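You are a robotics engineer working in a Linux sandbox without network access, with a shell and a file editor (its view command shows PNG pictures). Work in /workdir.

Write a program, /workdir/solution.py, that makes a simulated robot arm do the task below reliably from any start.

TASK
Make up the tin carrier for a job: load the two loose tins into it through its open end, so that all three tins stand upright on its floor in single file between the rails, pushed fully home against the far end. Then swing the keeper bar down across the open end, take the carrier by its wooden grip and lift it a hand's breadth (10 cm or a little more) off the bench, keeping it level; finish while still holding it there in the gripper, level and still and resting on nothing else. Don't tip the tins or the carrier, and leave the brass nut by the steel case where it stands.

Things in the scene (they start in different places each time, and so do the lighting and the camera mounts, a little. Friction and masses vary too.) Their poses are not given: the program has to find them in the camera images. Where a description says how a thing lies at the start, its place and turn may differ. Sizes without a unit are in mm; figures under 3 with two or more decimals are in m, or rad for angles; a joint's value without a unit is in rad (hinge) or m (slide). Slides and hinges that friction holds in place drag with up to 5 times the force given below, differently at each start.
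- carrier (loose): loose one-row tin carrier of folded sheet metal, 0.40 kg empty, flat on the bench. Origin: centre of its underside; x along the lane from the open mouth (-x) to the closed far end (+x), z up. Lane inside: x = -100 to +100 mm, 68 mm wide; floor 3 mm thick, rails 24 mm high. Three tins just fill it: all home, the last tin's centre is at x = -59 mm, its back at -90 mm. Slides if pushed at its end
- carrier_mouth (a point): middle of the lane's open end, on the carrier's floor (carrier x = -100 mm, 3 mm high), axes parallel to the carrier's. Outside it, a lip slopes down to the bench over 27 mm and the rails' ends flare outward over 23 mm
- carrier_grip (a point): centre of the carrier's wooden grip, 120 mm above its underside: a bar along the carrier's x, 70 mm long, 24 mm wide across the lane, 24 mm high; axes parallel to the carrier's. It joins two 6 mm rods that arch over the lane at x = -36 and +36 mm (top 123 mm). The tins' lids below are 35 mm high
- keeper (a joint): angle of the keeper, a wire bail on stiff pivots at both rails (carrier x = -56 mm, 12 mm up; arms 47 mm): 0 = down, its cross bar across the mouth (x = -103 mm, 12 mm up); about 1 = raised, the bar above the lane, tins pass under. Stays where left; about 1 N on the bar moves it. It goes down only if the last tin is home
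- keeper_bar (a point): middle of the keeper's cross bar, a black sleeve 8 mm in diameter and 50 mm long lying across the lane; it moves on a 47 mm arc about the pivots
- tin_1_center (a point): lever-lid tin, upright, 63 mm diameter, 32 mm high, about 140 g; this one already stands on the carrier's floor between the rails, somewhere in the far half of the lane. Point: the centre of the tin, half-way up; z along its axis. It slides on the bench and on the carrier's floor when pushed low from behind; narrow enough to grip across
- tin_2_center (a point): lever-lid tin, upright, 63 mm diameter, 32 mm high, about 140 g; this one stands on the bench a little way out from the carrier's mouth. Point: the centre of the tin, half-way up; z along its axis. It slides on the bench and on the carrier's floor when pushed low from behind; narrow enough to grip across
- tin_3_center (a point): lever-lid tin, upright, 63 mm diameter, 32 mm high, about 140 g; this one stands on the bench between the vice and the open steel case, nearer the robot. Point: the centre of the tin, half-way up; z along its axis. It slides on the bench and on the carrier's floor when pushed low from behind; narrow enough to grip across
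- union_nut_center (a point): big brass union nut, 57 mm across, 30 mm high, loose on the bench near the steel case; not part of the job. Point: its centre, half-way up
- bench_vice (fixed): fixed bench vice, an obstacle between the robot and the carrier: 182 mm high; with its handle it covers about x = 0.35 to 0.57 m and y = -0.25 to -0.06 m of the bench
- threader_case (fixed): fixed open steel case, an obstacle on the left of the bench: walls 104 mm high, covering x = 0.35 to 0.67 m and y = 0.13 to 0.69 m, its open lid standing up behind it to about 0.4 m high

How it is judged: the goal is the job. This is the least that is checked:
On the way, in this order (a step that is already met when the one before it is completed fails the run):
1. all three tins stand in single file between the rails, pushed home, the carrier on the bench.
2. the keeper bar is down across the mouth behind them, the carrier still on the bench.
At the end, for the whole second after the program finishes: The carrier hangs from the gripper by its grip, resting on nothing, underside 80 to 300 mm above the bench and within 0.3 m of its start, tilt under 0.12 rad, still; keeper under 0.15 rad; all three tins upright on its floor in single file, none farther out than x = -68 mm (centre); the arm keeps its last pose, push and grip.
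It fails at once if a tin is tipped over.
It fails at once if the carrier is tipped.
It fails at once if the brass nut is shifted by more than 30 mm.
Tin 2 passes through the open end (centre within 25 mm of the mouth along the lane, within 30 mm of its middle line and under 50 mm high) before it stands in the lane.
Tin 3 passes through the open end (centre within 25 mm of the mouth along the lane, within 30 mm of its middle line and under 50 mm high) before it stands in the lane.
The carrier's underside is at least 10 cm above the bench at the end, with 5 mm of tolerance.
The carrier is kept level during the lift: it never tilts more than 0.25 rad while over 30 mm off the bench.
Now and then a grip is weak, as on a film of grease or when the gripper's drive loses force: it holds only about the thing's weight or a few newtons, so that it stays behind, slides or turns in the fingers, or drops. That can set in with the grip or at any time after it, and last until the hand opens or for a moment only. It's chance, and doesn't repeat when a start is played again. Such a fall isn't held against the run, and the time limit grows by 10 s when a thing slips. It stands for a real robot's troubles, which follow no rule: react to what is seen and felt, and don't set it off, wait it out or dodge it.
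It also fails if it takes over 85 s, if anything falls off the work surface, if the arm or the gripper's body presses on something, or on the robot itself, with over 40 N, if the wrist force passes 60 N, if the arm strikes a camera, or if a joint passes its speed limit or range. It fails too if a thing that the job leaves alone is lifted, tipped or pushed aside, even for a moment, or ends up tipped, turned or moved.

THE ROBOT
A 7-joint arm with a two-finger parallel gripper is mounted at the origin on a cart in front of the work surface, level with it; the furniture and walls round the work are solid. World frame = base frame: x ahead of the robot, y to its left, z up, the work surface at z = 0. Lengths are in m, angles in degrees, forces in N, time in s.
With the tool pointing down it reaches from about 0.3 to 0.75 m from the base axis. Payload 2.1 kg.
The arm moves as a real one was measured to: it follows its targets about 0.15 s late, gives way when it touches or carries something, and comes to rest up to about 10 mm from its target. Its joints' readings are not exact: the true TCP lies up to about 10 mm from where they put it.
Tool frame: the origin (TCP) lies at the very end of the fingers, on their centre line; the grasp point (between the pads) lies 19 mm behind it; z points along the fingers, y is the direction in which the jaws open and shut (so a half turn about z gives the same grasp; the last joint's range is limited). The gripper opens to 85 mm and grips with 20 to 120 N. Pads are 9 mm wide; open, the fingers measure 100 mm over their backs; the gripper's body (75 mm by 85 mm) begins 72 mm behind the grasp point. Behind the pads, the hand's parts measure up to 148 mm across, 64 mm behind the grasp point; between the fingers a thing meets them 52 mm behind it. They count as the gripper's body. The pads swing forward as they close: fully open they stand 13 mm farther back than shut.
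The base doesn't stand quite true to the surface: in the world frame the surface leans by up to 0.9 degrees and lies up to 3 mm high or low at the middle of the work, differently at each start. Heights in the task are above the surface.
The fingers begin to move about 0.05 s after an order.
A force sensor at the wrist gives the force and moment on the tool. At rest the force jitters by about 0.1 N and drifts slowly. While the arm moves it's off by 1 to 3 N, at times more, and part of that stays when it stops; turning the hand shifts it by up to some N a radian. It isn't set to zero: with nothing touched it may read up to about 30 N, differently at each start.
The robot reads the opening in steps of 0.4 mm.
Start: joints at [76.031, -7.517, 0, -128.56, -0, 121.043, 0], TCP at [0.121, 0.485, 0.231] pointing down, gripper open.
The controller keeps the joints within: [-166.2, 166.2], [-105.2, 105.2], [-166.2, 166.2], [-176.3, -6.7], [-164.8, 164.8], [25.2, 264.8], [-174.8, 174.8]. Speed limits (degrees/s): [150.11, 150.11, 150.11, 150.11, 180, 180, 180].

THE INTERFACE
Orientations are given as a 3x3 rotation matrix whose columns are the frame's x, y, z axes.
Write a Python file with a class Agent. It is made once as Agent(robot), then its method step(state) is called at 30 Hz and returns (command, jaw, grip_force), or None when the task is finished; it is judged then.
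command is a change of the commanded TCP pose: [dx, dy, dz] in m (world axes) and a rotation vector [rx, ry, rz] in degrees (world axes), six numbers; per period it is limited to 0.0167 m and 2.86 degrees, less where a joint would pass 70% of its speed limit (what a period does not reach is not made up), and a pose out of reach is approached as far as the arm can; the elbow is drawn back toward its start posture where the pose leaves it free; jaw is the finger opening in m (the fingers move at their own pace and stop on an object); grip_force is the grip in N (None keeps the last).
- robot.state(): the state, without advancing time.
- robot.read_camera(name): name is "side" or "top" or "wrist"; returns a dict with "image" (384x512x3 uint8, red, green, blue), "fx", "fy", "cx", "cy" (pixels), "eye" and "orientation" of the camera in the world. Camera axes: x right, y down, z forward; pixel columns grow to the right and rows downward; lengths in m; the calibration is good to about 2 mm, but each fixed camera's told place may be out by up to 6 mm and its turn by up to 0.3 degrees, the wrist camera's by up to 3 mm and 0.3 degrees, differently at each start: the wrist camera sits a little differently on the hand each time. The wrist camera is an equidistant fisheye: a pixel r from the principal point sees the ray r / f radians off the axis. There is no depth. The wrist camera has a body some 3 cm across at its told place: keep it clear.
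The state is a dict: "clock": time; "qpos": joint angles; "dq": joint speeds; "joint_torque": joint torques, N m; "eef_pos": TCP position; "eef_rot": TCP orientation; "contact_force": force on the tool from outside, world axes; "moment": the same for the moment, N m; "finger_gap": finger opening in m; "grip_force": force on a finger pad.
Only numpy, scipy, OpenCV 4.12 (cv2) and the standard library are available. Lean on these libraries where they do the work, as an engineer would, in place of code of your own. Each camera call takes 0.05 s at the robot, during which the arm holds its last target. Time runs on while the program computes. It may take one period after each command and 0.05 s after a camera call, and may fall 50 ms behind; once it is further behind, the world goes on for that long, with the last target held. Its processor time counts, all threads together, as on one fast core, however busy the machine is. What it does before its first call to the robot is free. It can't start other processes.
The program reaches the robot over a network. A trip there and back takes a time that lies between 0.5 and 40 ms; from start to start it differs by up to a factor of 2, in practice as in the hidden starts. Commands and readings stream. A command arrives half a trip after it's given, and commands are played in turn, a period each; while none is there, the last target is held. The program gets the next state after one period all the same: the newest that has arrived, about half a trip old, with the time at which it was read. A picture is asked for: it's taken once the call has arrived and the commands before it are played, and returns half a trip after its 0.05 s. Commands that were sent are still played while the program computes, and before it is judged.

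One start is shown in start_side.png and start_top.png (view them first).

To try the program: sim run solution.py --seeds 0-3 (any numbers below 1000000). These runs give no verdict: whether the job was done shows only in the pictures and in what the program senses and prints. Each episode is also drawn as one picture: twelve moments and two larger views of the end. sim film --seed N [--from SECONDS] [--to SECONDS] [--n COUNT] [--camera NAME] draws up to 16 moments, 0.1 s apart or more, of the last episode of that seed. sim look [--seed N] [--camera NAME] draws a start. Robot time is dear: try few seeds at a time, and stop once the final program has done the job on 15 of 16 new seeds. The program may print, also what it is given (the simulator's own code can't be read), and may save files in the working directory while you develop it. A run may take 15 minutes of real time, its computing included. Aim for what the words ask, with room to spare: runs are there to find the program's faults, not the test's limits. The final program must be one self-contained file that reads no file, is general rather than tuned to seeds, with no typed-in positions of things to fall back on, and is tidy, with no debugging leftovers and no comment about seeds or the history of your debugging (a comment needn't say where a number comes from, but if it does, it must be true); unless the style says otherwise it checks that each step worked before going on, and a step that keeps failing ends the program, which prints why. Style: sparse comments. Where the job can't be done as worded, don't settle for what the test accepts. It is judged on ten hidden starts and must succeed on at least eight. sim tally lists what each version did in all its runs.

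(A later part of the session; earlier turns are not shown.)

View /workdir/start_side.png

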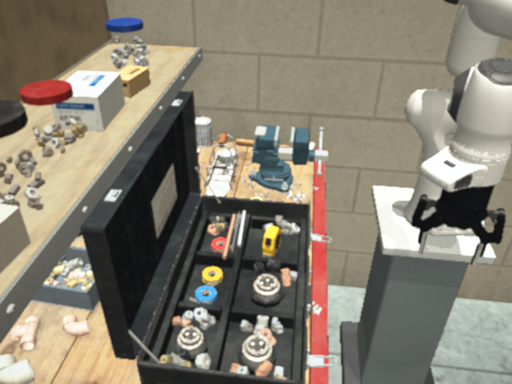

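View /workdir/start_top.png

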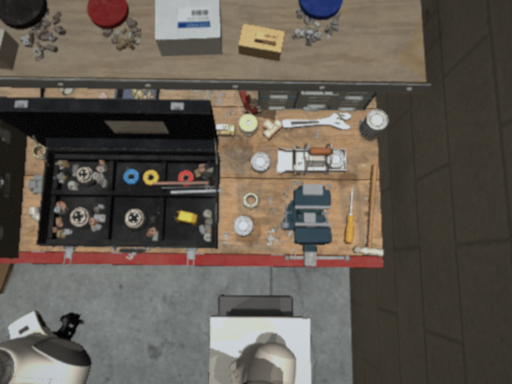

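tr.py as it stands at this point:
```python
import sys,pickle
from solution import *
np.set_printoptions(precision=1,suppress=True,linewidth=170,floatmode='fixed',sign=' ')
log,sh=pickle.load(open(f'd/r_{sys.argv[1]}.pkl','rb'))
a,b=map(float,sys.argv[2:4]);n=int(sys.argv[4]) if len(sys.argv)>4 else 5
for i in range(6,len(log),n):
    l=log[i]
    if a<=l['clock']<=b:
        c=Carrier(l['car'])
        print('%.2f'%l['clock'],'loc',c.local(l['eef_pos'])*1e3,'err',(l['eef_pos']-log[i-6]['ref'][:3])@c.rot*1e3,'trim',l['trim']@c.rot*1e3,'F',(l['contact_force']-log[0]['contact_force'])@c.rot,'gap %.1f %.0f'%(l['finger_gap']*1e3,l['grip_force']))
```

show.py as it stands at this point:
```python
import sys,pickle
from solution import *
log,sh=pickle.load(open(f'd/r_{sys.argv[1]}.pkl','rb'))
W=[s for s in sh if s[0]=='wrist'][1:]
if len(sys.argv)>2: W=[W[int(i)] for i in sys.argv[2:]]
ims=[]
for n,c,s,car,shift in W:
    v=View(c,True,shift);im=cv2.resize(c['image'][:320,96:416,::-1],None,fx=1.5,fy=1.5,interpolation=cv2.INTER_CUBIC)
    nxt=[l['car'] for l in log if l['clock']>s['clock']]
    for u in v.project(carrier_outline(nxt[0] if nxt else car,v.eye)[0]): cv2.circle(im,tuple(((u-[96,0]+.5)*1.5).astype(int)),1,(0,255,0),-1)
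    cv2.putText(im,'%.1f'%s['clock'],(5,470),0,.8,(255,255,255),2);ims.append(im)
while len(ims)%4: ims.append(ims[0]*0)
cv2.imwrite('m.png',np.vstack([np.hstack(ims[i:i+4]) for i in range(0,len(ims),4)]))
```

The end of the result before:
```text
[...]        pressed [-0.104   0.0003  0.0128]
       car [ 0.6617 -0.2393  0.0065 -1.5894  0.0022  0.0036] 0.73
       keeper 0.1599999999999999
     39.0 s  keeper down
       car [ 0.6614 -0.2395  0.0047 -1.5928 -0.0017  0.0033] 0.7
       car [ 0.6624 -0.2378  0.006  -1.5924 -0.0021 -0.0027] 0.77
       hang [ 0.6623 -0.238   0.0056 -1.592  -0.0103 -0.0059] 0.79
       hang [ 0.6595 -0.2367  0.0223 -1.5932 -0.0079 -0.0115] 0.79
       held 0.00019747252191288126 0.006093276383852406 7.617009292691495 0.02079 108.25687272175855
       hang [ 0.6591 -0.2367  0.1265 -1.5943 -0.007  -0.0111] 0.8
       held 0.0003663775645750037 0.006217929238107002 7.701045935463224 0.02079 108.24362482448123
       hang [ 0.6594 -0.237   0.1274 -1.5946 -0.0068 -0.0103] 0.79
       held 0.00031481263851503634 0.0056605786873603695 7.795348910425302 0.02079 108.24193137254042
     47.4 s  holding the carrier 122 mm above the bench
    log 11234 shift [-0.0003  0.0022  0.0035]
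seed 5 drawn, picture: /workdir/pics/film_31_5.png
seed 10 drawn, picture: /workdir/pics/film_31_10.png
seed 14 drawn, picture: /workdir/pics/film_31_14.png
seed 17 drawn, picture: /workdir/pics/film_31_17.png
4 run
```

```bash
cd /workdir; cat > pk.py <<'E'
import sys,pickle,numpy as np
np.set_printoptions(precision=1,suppress=True)
for k in sys.argv[1:]:
    log,sh=pickle.load(open(f'd/r_{k}.pkl','rb'))
    F=np.array([l['contact_force']-log[0]['contact_force'] for l in log]);n=np.linalg.norm(F,axis=1);t=np.array([l['clock'] for l in log])
    print(k,[(round(float(t[i]),1),int(n[i])) for i in range(len(n)) if n[i]>5.5 and n[i]==n[max(0,i-20):i+20].max() and not(log[i]['grip_force']>100 and n[i]<11)])
E
python3 pk.py 1954 2896 5547 11234; python3 tr.py 1954 4 10 8;  python3 tr.py 1954 28.5 33 3; python3 tr.py 1954 41 45 4; python3 tr.py 2896 35.5 39 4; python3 show.py 1954
```

View /workdir/m.png

```text
1954 [(8.1, 7), (20.1, 42), (44.6, 13), (49.9, 21)]
2896 [(8.1, 7), (19.4, 31), (36.3, 6), (39.2, 15)]
5547 [(8.2, 9), (19.7, 10), (32.4, 6), (36.7, 7), (39.6, 12), (45.0, 6)]
11234 [(8.0, 8), (18.7, 37), (30.7, 6), (37.7, 12), (43.0, 21)]
4.15 loc [-199.6    1.5   70.9] err [ 3.0  5.0 -6.1] trim [ 0.9 -1.5  1.9] F [ 0.6 -0.4 -0.2] gap 30.0 0
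4.42 loc [-230.7   -0.9   66.6] err [ 2.0  0.1  0.4] trim [-0.1 -2.4  2.6] F [ 0.1  0.8  0.7] gap 30.0 0
4.68 loc [-260.1   -3.5   55.6] err [ 1.2 -4.8 -0.4] trim [-0.7 -1.4  2.4] F [ 0.6  0.2 -0.5] gap 30.0 0
4.95 loc [-276.4   -0.9   50.2] err [ 0.2 -3.4 -0.3] trim [-0.9 -0.2  2.8] F [ 0.4 -0.5 -0.3] gap 30.0 0
5.22 loc [-279.8    1.7   51.9] err [-1.5 -1.0  1.9] trim [-0.6  0.6  2.4] F [ 0.9  0.1  0.5] gap 30.0 0
5.56 loc [-280.7    2.5   51.9] err [-2.5 -0.2  2.1] trim [ 0.4  0.7  1.5] F [ 1.1  0.4  0.0] gap 30.0 0
5.83 loc [-274.0    2.7   45.4] err [ 1.9 -1.5  0.6] trim [ 0.4  1.1  1.0] F [ 1.0 -0.1  1.3] gap 30.0 0
6.09 loc [-270.3    4.2   31.4] err [ 2.8 -1.8 -0.4] trim [-0.7  1.8  1.0] F [ 0.8  0.2  0.3] gap 30.0 0
6.36 loc [-275.7    5.9   16.3] err [-2.9 -0.3 -1.3] trim [-0.6  2.2  1.3] F [ 0.5  0.3 -0.2] gap 30.0 0
6.62 loc [-275.8    7.6   11.3] err [-3.1  1.4  0.1] trim [ 0.6  1.9  1.6] F [ 0.6  0.3  0.1] gap 30.0 0
6.89 loc [-276.2    8.3   12.2] err [-3.4  2.1  1.3] trim [ 1.9  1.2  1.3] F [ 0.7  0.1  0.0] gap 30.0 0
7.16 loc [-275.8    8.6   12.6] err [-3.0  2.4  1.6] trim [ 2.8  0.5  0.8] F [ 0.8 -0.1  0.1] gap 30.0 0
7.42 loc [-275.4    8.6   11.9] err [-2.6  2.4  1.2] trim [ 2.8  0.5  0.8] F [ 1.0 -0.1  0.1] gap 30.0 0
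7.69 loc [-275.5    8.3    9.2] err [-2.8  2.1  1.5] trim [ 2.8  0.5  0.8] F [ 0.9 -0.2  0.2] gap 30.0 0
7.96 loc [-275.3    7.8    3.3] err [-2.5  1.6  1.1] trim [ 2.8  0.5  0.8] F [ 0.7 -0.1  0.1] gap 30.0 0
8.22 loc [-275.4    7.8    1.8] err [-2.7  1.6  4.4] trim [ 2.8  0.5  0.8] F [ 2.0 -1.5  2.3] gap 30.0 1
8.49 loc [-276.8    9.1    4.8] err [-2.5  1.9 -0.3] trim [ 3.5  0.2  0.7] F [ 0.3  0.1 -0.1] gap 30.0 0
8.76 loc [-272.5    9.4   10.1] err [ 0.5  3.0  0.1] trim [ 3.8 -1.0  0.7] F [ 0.8  0.5  0.3] gap 30.0 0
9.03 loc [-267.5    6.0    9.7] err [ 3.5 -0.2 -1.2] trim [ 3.0 -1.5  0.8] F [ 0.5 -0.3  0.2] gap 30.0 0
9.29 loc [-261.2    5.0    9.3] err [ 0.5 -1.1 -1.6] trim [ 2.3 -1.1  1.5] F [ 0.1  0.3 -0.1] gap 30.0 0
9.56 loc [-248.7    5.2    9.8] err [-1.6 -0.5 -1.2] trim [ 2.7 -0.8  2.1] F [-0.3  0.4 -0.1] gap 30.0 0
9.82 loc [-233.0    4.5    9.9] err [-0.5 -0.2 -1.0] trim [ 3.1 -0.7  2.5] F [-0.3 -0.2 -0.3] gap 30.0 0
28.53 loc [-196.4   -1.0   27.4] err [ 0.8 -1.8 -0.2] trim [ 0.9  0.4  0.8] F [ 0.0 -0.1  0.1] gap 30.0 0
28.63 loc [-196.5   -1.0   21.2] err [ 0.7 -1.8 -0.9] trim [ 0.8  0.7  0.9] F [ 0.1 -0.5 -0.2] gap 30.0 0
28.73 loc [-196.6   -1.0   16.2] err [ 0.6 -1.7 -1.3] trim [ 0.7  0.9  1.0] F [ 0.4 -0.7 -0.2] gap 30.0 0
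28.83 loc [-196.7   -0.8   13.0] err [ 0.5 -1.5 -1.3] trim [ 0.7  1.2  1.2] F [ 0.4 -0.2 -0.3] gap 30.0 0
28.93 loc [-196.8   -0.5   11.5] err [ 0.4 -1.2 -0.7] trim [ 0.6  1.4  1.4] F [ 0.3 -0.3 -0.0] gap 30.0 0
29.03 loc [-196.8   -0.0   11.3] err [ 0.4 -0.8 -0.1] trim [ 0.5  1.5  1.4] F [ 0.2 -0.2 -0.0] gap 30.0 0
29.13 loc [-196.9    0.6   11.7] err [ 0.3 -0.2  0.4] trim [ 0.5  1.6  1.4] F [ 0.2 -0.0 -0.1] gap 30.0 0
29.23 loc [-197.0    0.9   12.0] err [ 0.3  0.2  0.7] trim [ 0.4  1.5  1.3] F [ 0.1 -0.0  0.1] gap 30.0 0
29.33 loc [-196.9    1.0   12.0] err [ 0.0  0.3  0.7] trim [ 0.4  1.5  1.2] F [ 0.1 -0.1  0.2] gap 30.0 0
29.43 loc [-195.6    1.3   11.9] err [-0.2  0.5  0.5] trim [ 0.4  1.4  1.1] F [ 0.2 -0.4 -0.2] gap 30.0 0
29.53 loc [-193.8    1.4   11.4] err [-1.0  0.7  0.1] trim [ 0.5  1.3  1.1] F [ 0.3  0.5 -0.4] gap 30.0 0
29.63 loc [-190.8    1.2   10.9] err [-1.6  0.6 -0.4] trim [ 0.7  1.2  1.1] F [ 0.1 -0.1 -0.1] gap 30.0 0
29.73 loc [-186.5    0.9   10.6] err [-2.1  0.4 -0.7] trim [ 1.0  1.2  1.2] F [-0.8 -0.6 -0.0] gap 30.0 1
29.83 loc [-182.4    0.7   10.5] err [-3.4  0.3 -0.8] trim [ 1.5  1.1  1.3] F [-0.7 -0.5  0.2] gap 30.0 0
29.93 loc [-177.4    0.3   10.4] err [-4.0  0.0 -0.9] trim [ 1.9  1.1  1.4] F [-0.7 -0.1  0.1] gap 30.0 0
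30.03 loc [-171.5    0.1   10.3] err [-3.6 -0.1 -1.0] trim [ 2.4  1.1  1.6] F [-0.5  0.2  0.1] gap 30.0 0
30.13 loc [-165.3   -0.1   10.3] err [-2.9 -0.2 -1.0] trim [ 2.8  1.1  1.7] F [-1.2 -0.0 -0.2] gap 30.0 0
30.23 loc [-159.7    0.0   10.3] err [-2.8 -0.0 -1.1] trim [ 3.2  1.1  1.9] F [-2.4 -0.2 -0.0] gap 30.0 1
30.33 loc [-154.7    0.3   10.6] err [-3.3  0.2 -1.1] trim [ 3.7  1.1  2.1] F [-2.7  0.0  0.3] gap 30.0 1
30.43 loc [-148.8    0.7   11.5] err [-2.8  0.7 -0.6] trim [ 4.1  1.0  2.2] F [-2.8 -0.2  0.2] gap 30.0 1
30.53 loc [-142.1    1.3   12.4] err [-1.6  1.3 -0.3] trim [ 4.4  0.9  2.2] F [-2.8  0.1 -0.3] gap 30.0 1
30.63 loc [-135.0    1.7   13.1] err [ 0.0  1.7 -0.4] trim [ 4.5  0.6  2.3] F [-3.1 -0.1  0.1] gap 30.0 1
30.73 loc [-128.3    1.8   13.6] err [ 1.4  1.7 -0.6] trim [ 4.3  0.4  2.4] F [-3.0  0.7 -0.7] gap 30.0 1
30.83 loc [-122.0    1.5   13.8] err [ 2.2  1.5 -0.9] trim [ 4.0  0.1  2.5] F [-2.0  0.5 -0.9] gap 30.0 1
30.93 loc [-116.4    1.1   13.9] err [ 2.3  1.1 -1.2] trim [ 3.7 -0.0  2.6] F [-1.7 -0.3 -1.5] gap 30.0 1
31.03 loc [-111.4    0.8   14.0] err [ 1.8  0.8 -1.2] trim [ 3.4 -0.2  2.8] F [-1.9  0.3 -1.0] gap 30.0 1
31.13 loc [-106.5    0.5   14.2] err [ 1.2  0.5 -1.0] trim [ 3.2 -0.3  3.0] F [-2.0 -0.3 -0.8] gap 30.0 1
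31.23 loc [-101.5    0.2   14.4] err [ 0.7  0.2 -0.8] trim [ 3.0 -0.3  3.1] F [-1.3 -0.1 -1.2] gap 30.0 1
31.33 loc [-96.8   0.1  14.5] err [ 0.6  0.0 -0.6] trim [ 3.0 -0.3  3.2] F [-1.8  0.7 -1.1] gap 30.0 1
31.43 loc [-93.7   0.1  14.5] err [-0.1  0.1 -0.6] trim [ 2.9 -0.3  3.3] F [-3.7  0.0 -1.7] gap 30.0 2
31.53 loc [-93.0   0.1  14.3] err [-2.0  0.0 -0.8] trim [ 3.1 -0.3  3.4] F [-4.0  0.0 -1.6] gap 30.0 2
31.63 loc [-92.8   0.0  14.2] err [-3.4 -0.0 -1.0] trim [ 3.1 -0.3  3.4] F [-4.2 -0.2 -1.9] gap 30.0 2
31.73 loc [-92.4  -0.0  14.3] err [-3.4 -0.0 -0.9] trim [ 3.1 -0.3  3.4] F [-4.2  0.1 -1.7] gap 30.0 2
31.83 loc [-91.9  -0.0  14.4] err [-3.1 -0.1 -0.8] trim [ 3.1 -0.3  3.4] F [-4.1  0.0 -1.7] gap 30.0 2
31.93 loc [-91.3  -0.0  14.4] err [-3.1 -0.1 -0.7] trim [ 3.1 -0.3  3.4] F [-4.3  0.1 -1.8] gap 30.0 2
32.03 loc [-90.3  -0.0  14.4] err [-3.3 -0.1 -0.7] trim [ 3.1 -0.3  3.4] F [-4.2 -0.2 -1.6] gap 30.0 2
32.13 loc [-88.6  -0.0  14.4] err [-3.3 -0.1 -0.8] trim [ 3.1 -0.3  3.4] F [-3.9 -0.0 -1.8] gap 30.0 2
32.23 loc [-86.3  -0.0  14.4] err [-3.2 -0.1 -0.8] trim [ 3.1 -0.3  3.4] F [-4.8  0.3 -1.8] gap 30.0 2
32.33 loc [-83.6  -0.0  14.3] err [-3.0 -0.1 -0.8] trim [ 3.1 -0.3  3.4] F [-4.6  0.4 -1.6] gap 30.0 2
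32.43 loc [-81.4  -0.0  14.3] err [-3.3 -0.1 -0.8] trim [ 2.7 -0.3  3.4] F [-2.0  0.1 -1.3] gap 30.0 1
32.53 loc [-82.3   0.1  14.4] err [ 2.5  0.1 -0.1] trim [ 2.3 -0.3  3.4] F [ 0.0  0.0  0.0] gap 30.0 0
32.63 loc [-84.5   0.7  16.0] err [ 2.4  0.7  0.1] trim [ 1.9 -0.4  3.4] F [ 0.8  0.1 -0.3] gap 30.0 0
32.73 loc [-90.4   1.0  18.9] err [ 0.9  1.0  0.1] trim [ 1.7 -0.5  3.4] F [ 0.3  0.2 -1.4] gap 30.0 0
32.83 loc [-99.5   1.0  23.2] err [-2.0  1.0 -0.2] trim [ 1.8 -0.7  3.4] F [-0.5  1.2 -1.2] gap 30.0 0
32.93 loc [-106.8    1.4   29.7] err [-2.1  1.4 -0.1] trim [ 2.2 -0.9  3.4] F [-0.5  0.2 -1.2] gap 30.0 0
41.02 loc [-75.9   0.3  63.3] err [-0.2  0.3 -0.5] trim [-0.7  1.7  1.2] F [ 0.7 -0.0  0.4] gap 0.0 0
41.15 loc [-75.9   0.4  63.4] err [-0.2  0.4  0.1] trim [-0.6  1.6  1.2] F [ 0.2 -0.0  0.5] gap 0.0 0
41.28 loc [-75.9   0.2  62.6] err [-0.2  0.2  0.7] trim [-0.6  1.6  1.1] F [ 0.1  0.2  0.3] gap 0.0 0
41.42 loc [-75.9   0.0  60.2] err [-0.2  0.0  0.8] trim [-0.6  1.6  0.9] F [-0.0 -0.1  0.5] gap 0.0 0
41.55 loc [-75.9   0.0  56.6] err [-0.2  0.0  0.2] trim [-0.5  1.6  0.8] F [-0.1 -0.5  4.7] gap -0.0 3
41.68 loc [-76.4   0.2  56.3] err [-0.7  0.2  2.1] trim [-0.4  1.5  0.6] F [-0.7 -1.6  4.0] gap -0.0 2
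41.82 loc [-76.4   0.2  56.3] err [-0.7  0.2  2.8] trim [-0.3  1.5  0.0] F [-0.7 -1.7  4.2] gap -0.0 2
41.95 loc [-76.6   0.1  56.2] err [-0.2  0.1  2.7] trim [-0.2  1.5 -0.5] F [-0.2 -1.2  4.1] gap -0.0 2
42.08 loc [-78.1   0.0  55.5] err [-0.0  0.0  2.7] trim [-0.2  1.5 -1.1] F [ 0.3 -0.8  3.5] gap -0.0 2
42.22 loc [-81.9   0.0  53.3] err [-1.2  0.0  2.0] trim [-0.0  1.4 -1.6] F [ 0.4 -0.6  3.2] gap -0.0 1
42.35 loc [-86.7   0.0  49.8] err [-2.6  0.0  1.0] trim [ 0.4  1.4 -1.8] F [-0.6 -0.7  2.8] gap -0.0 1
42.48 loc [-90.9   0.1  46.0] err [-3.4  0.1  0.3] trim [ 1.0  1.4 -1.9] F [-0.7 -0.7  2.5] gap -0.0 1
42.62 loc [-94.2   0.1  42.3] err [-3.5  0.1  0.0] trim [ 1.6  1.4 -1.9] F [-1.5 -0.8  3.2] gap -0.0 1
42.75 loc [-96.8   0.1  38.7] err [-3.3  0.1  0.1] trim [ 2.2  1.4 -2.0] F [-2.1 -0.3  3.6] gap -0.0 1
42.88 loc [-98.9   0.1  34.7] err [-2.9  0.1  0.1] trim [ 2.8  1.4 -2.0] F [-1.7 -0.1  2.3] gap -0.0 1
43.02 loc [-99.9   0.2  30.0] err [-1.8  0.2 -0.5] trim [ 3.2  1.3 -1.9] F [-1.6  0.4  2.1] gap -0.0 1
43.15 loc [-100.3    0.2   25.0] err [-0.6  0.2 -1.2] trim [ 3.4  1.3 -1.7] F [-0.9 -0.4  1.6] gap -0.0 1
43.28 loc [-101.0    0.2   20.4] err [ 0.1  0.2 -1.4] trim [ 3.4  1.3 -1.5] F [-0.7  0.1  1.5] gap -0.0 1
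43.42 loc [-101.6    0.2   16.5] err [ 0.3  0.2 -1.5] trim [ 3.4  1.2 -1.2] F [-0.5 -0.2  1.1] gap -0.0 1
43.55 loc [-101.7    0.3   15.2] err [ 0.6  0.3 -0.3] trim [ 3.3  1.2 -1.0] F [-0.6 -2.0  6.8] gap -0.0 4
43.68 loc [-101.7    0.3   15.2] err [ 0.7  0.3  1.0] trim [ 3.3  1.2 -1.0] F [-0.4 -2.1  6.2] gap -0.0 3
43.82 loc [-101.7    0.3   15.2] err [ 0.8  0.3  1.2] trim [ 3.3  1.2 -1.0] F [-0.5 -2.2  6.2] gap -0.0 3
43.95 loc [-101.7    0.3   15.2] err [ 0.8  0.3  2.2] trim [ 3.3  1.2 -1.0] F [-0.5 -2.2  6.2] gap -0.0 3
44.08 loc [-101.8    0.2   15.1] err [ 0.7  0.2  4.1] trim [ 3.3  1.2 -1.0] F [-0.4 -1.8  7.1] gap -0.0 3
44.22 loc [-101.8    0.2   14.9] err [ 0.7  0.2  6.9] trim [ 3.3  1.2 -1.0] F [-0.3 -1.9  9.8] gap -0.0 5
44.35 loc [-101.8    0.1   14.7] err [ 0.7  0.1  9.7] trim [ 3.3  1.2 -1.0] F [-0.5 -2.4 12.0] gap -0.0 6
44.48 loc [-101.8    0.1   14.6] err [  0.7   0.1  11.6] trim [ 3.3  1.2 -1.0] F [-0.6 -2.7 13.4] gap -0.0 7
44.62 loc [-101.8    0.1   14.6] err [  0.7   0.1  12.6] trim [ 3.3  1.2 -1.0] F [-0.6 -2.7 13.7] gap -0.0 7
44.75 loc [-101.7    0.5   15.3] err [ 0.0  0.4  0.3] trim [ 3.3  1.1 -1.0] F [-0.3 -3.4  5.1] gap -0.0 3
44.88 loc [-101.7    0.9   16.5] err [ 0.1  0.8 -2.4] trim [ 3.3  1.0 -0.8] F [ 0.1 -0.1  0.0] gap 0.0 0
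35.54 loc [-78.9   2.3  60.5] err [ 0.7  2.3 -1.0] trim [-0.4  0.3  1.5] F [ 0.2 -0.3  0.2] gap 0.0 0
35.67 loc [-78.9   2.3  60.5] err [ 0.7  2.3 -1.0] trim [-0.6 -0.2  1.7] F [ 0.1 -0.1  0.2] gap 0.0 0
35.81 loc [-78.9   2.3  60.5] err [ 0.7  2.3 -0.6] trim [-0.7 -0.6  1.9] F [ 0.3 -0.2  0.2] gap 0.0 0
35.94 loc [-78.9   2.2  60.4] err [ 0.7  2.2  0.8] trim [-0.9 -1.1  1.9] F [ 0.4 -0.1  0.3] gap 0.0 0
36.08 loc [-79.1   1.0  58.9] err [ 0.5  1.0  1.8] trim [-1.0 -1.4  1.6] F [ 0.0  0.2  0.5] gap 0.0 0
36.21 loc [-79.6  -1.3  55.5] err [ 0.0 -1.3  1.3] trim [-1.0 -1.3  1.3] F [-0.2 -0.2  0.3] gap 0.0 0
36.34 loc [-79.8  -1.4  54.4] err [-0.2 -1.4  2.5] trim [-1.0 -1.0  0.9] F [ 0.3 -2.3  5.2] gap -0.0 2
36.48 loc [-79.8  -1.4  54.4] err [-0.2 -1.4  3.5] trim [-0.9 -0.7  0.3] F [ 0.4 -2.3  5.5] gap -0.0 3
36.61 loc [-79.8  -1.4  54.4] err [ 0.1 -1.4  3.3] trim [-0.9 -0.4 -0.3] F [ 0.8 -2.2  6.0] gap -0.0 3
36.74 loc [-80.4  -1.5  54.1] err [ 0.8 -1.5  3.6] trim [-1.0 -0.1 -0.9] F [ 1.6 -1.2  5.3] gap -0.0 2
36.88 loc [-82.8  -1.5  52.7] err [ 0.6 -1.5  3.5] trim [-1.2  0.2 -1.5] F [ 1.9 -0.9  4.4] gap -0.0 2
37.01 loc [-87.0  -1.5  49.6] err [-0.6 -1.5  2.8] trim [-1.2  0.5 -2.1] F [ 1.8 -0.7  4.0] gap -0.0 2
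37.14 loc [-91.4  -1.5  45.5] err [-1.8 -1.5  2.0] trim [-0.9  0.8 -2.5] F [ 1.1 -1.2  4.4] gap -0.0 2
37.27 loc [-95.2  -1.5  41.1] err [-2.6 -1.5  1.2] trim [-0.4  1.1 -2.8] F [ 0.2 -1.7  4.0] gap -0.0 2
37.41 loc [-98.1  -1.5  36.9] err [-2.9 -1.5  0.8] trim [ 0.1  1.4 -3.0] F [-0.4 -1.1  4.7] gap -0.0 2
37.54 loc [-100.5   -1.5   32.7] err [-3.1 -1.5  0.7] trim [ 0.7  1.7 -3.1] F [-0.6 -0.9  4.3] gap -0.0 2
37.67 loc [-102.4   -1.6   28.2] err [-3.2 -1.6  0.4] trim [ 1.3  2.0 -3.3] F [-0.8 -0.6  3.7] gap -0.0 2
37.81 loc [-103.9   -1.6   23.5] err [-3.3 -1.6  0.2] trim [ 1.9  2.3 -3.3] F [-1.5 -2.1  3.8] gap -0.0 2
37.94 loc [-104.9   -1.6   18.9] err [-3.3 -1.6 -0.3] trim [ 2.5  2.6 -3.3] F [-2.0 -1.3  3.7] gap -0.0 2
38.08 loc [-105.3   -1.6   15.4] err [-3.1 -1.6 -0.9] trim [ 3.0  2.9 -3.2] F [-2.0 -1.8  3.3] gap -0.0 2
38.21 loc [-105.4   -1.5   14.7] err [-3.0 -1.5  0.2] trim [ 3.3  3.1 -3.1] F [-2.2 -3.5  6.7] gap -0.0 3
38.34 loc [-105.4   -1.5   14.7] err [-2.9 -1.5  0.7] trim [ 3.3  3.1 -3.1] F [-2.4 -3.4  7.2] gap -0.0 4
38.48 loc [-105.4   -1.5   14.7] err [-2.9 -1.5  1.1] trim [ 3.3  3.1 -3.1] F [-2.3 -3.3  7.2] gap -0.0 4
38.61 loc [-105.4   -1.5   14.7] err [-2.9 -1.5  2.6] trim [ 3.3  3.1 -3.1] F [-2.3 -3.4  7.4] gap -0.0 4
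38.74 loc [-105.4   -1.5   14.6] err [-2.9 -1.5  5.0] trim [ 3.3  3.1 -3.1] F [-2.4 -3.5  9.8] gap -0.0 5
38.88 loc [-105.4   -1.6   14.4] err [-2.9 -1.6  8.0] trim [ 3.3  3.1 -3.1] F [-2.4 -3.5 12.2] gap -0.0 6
```

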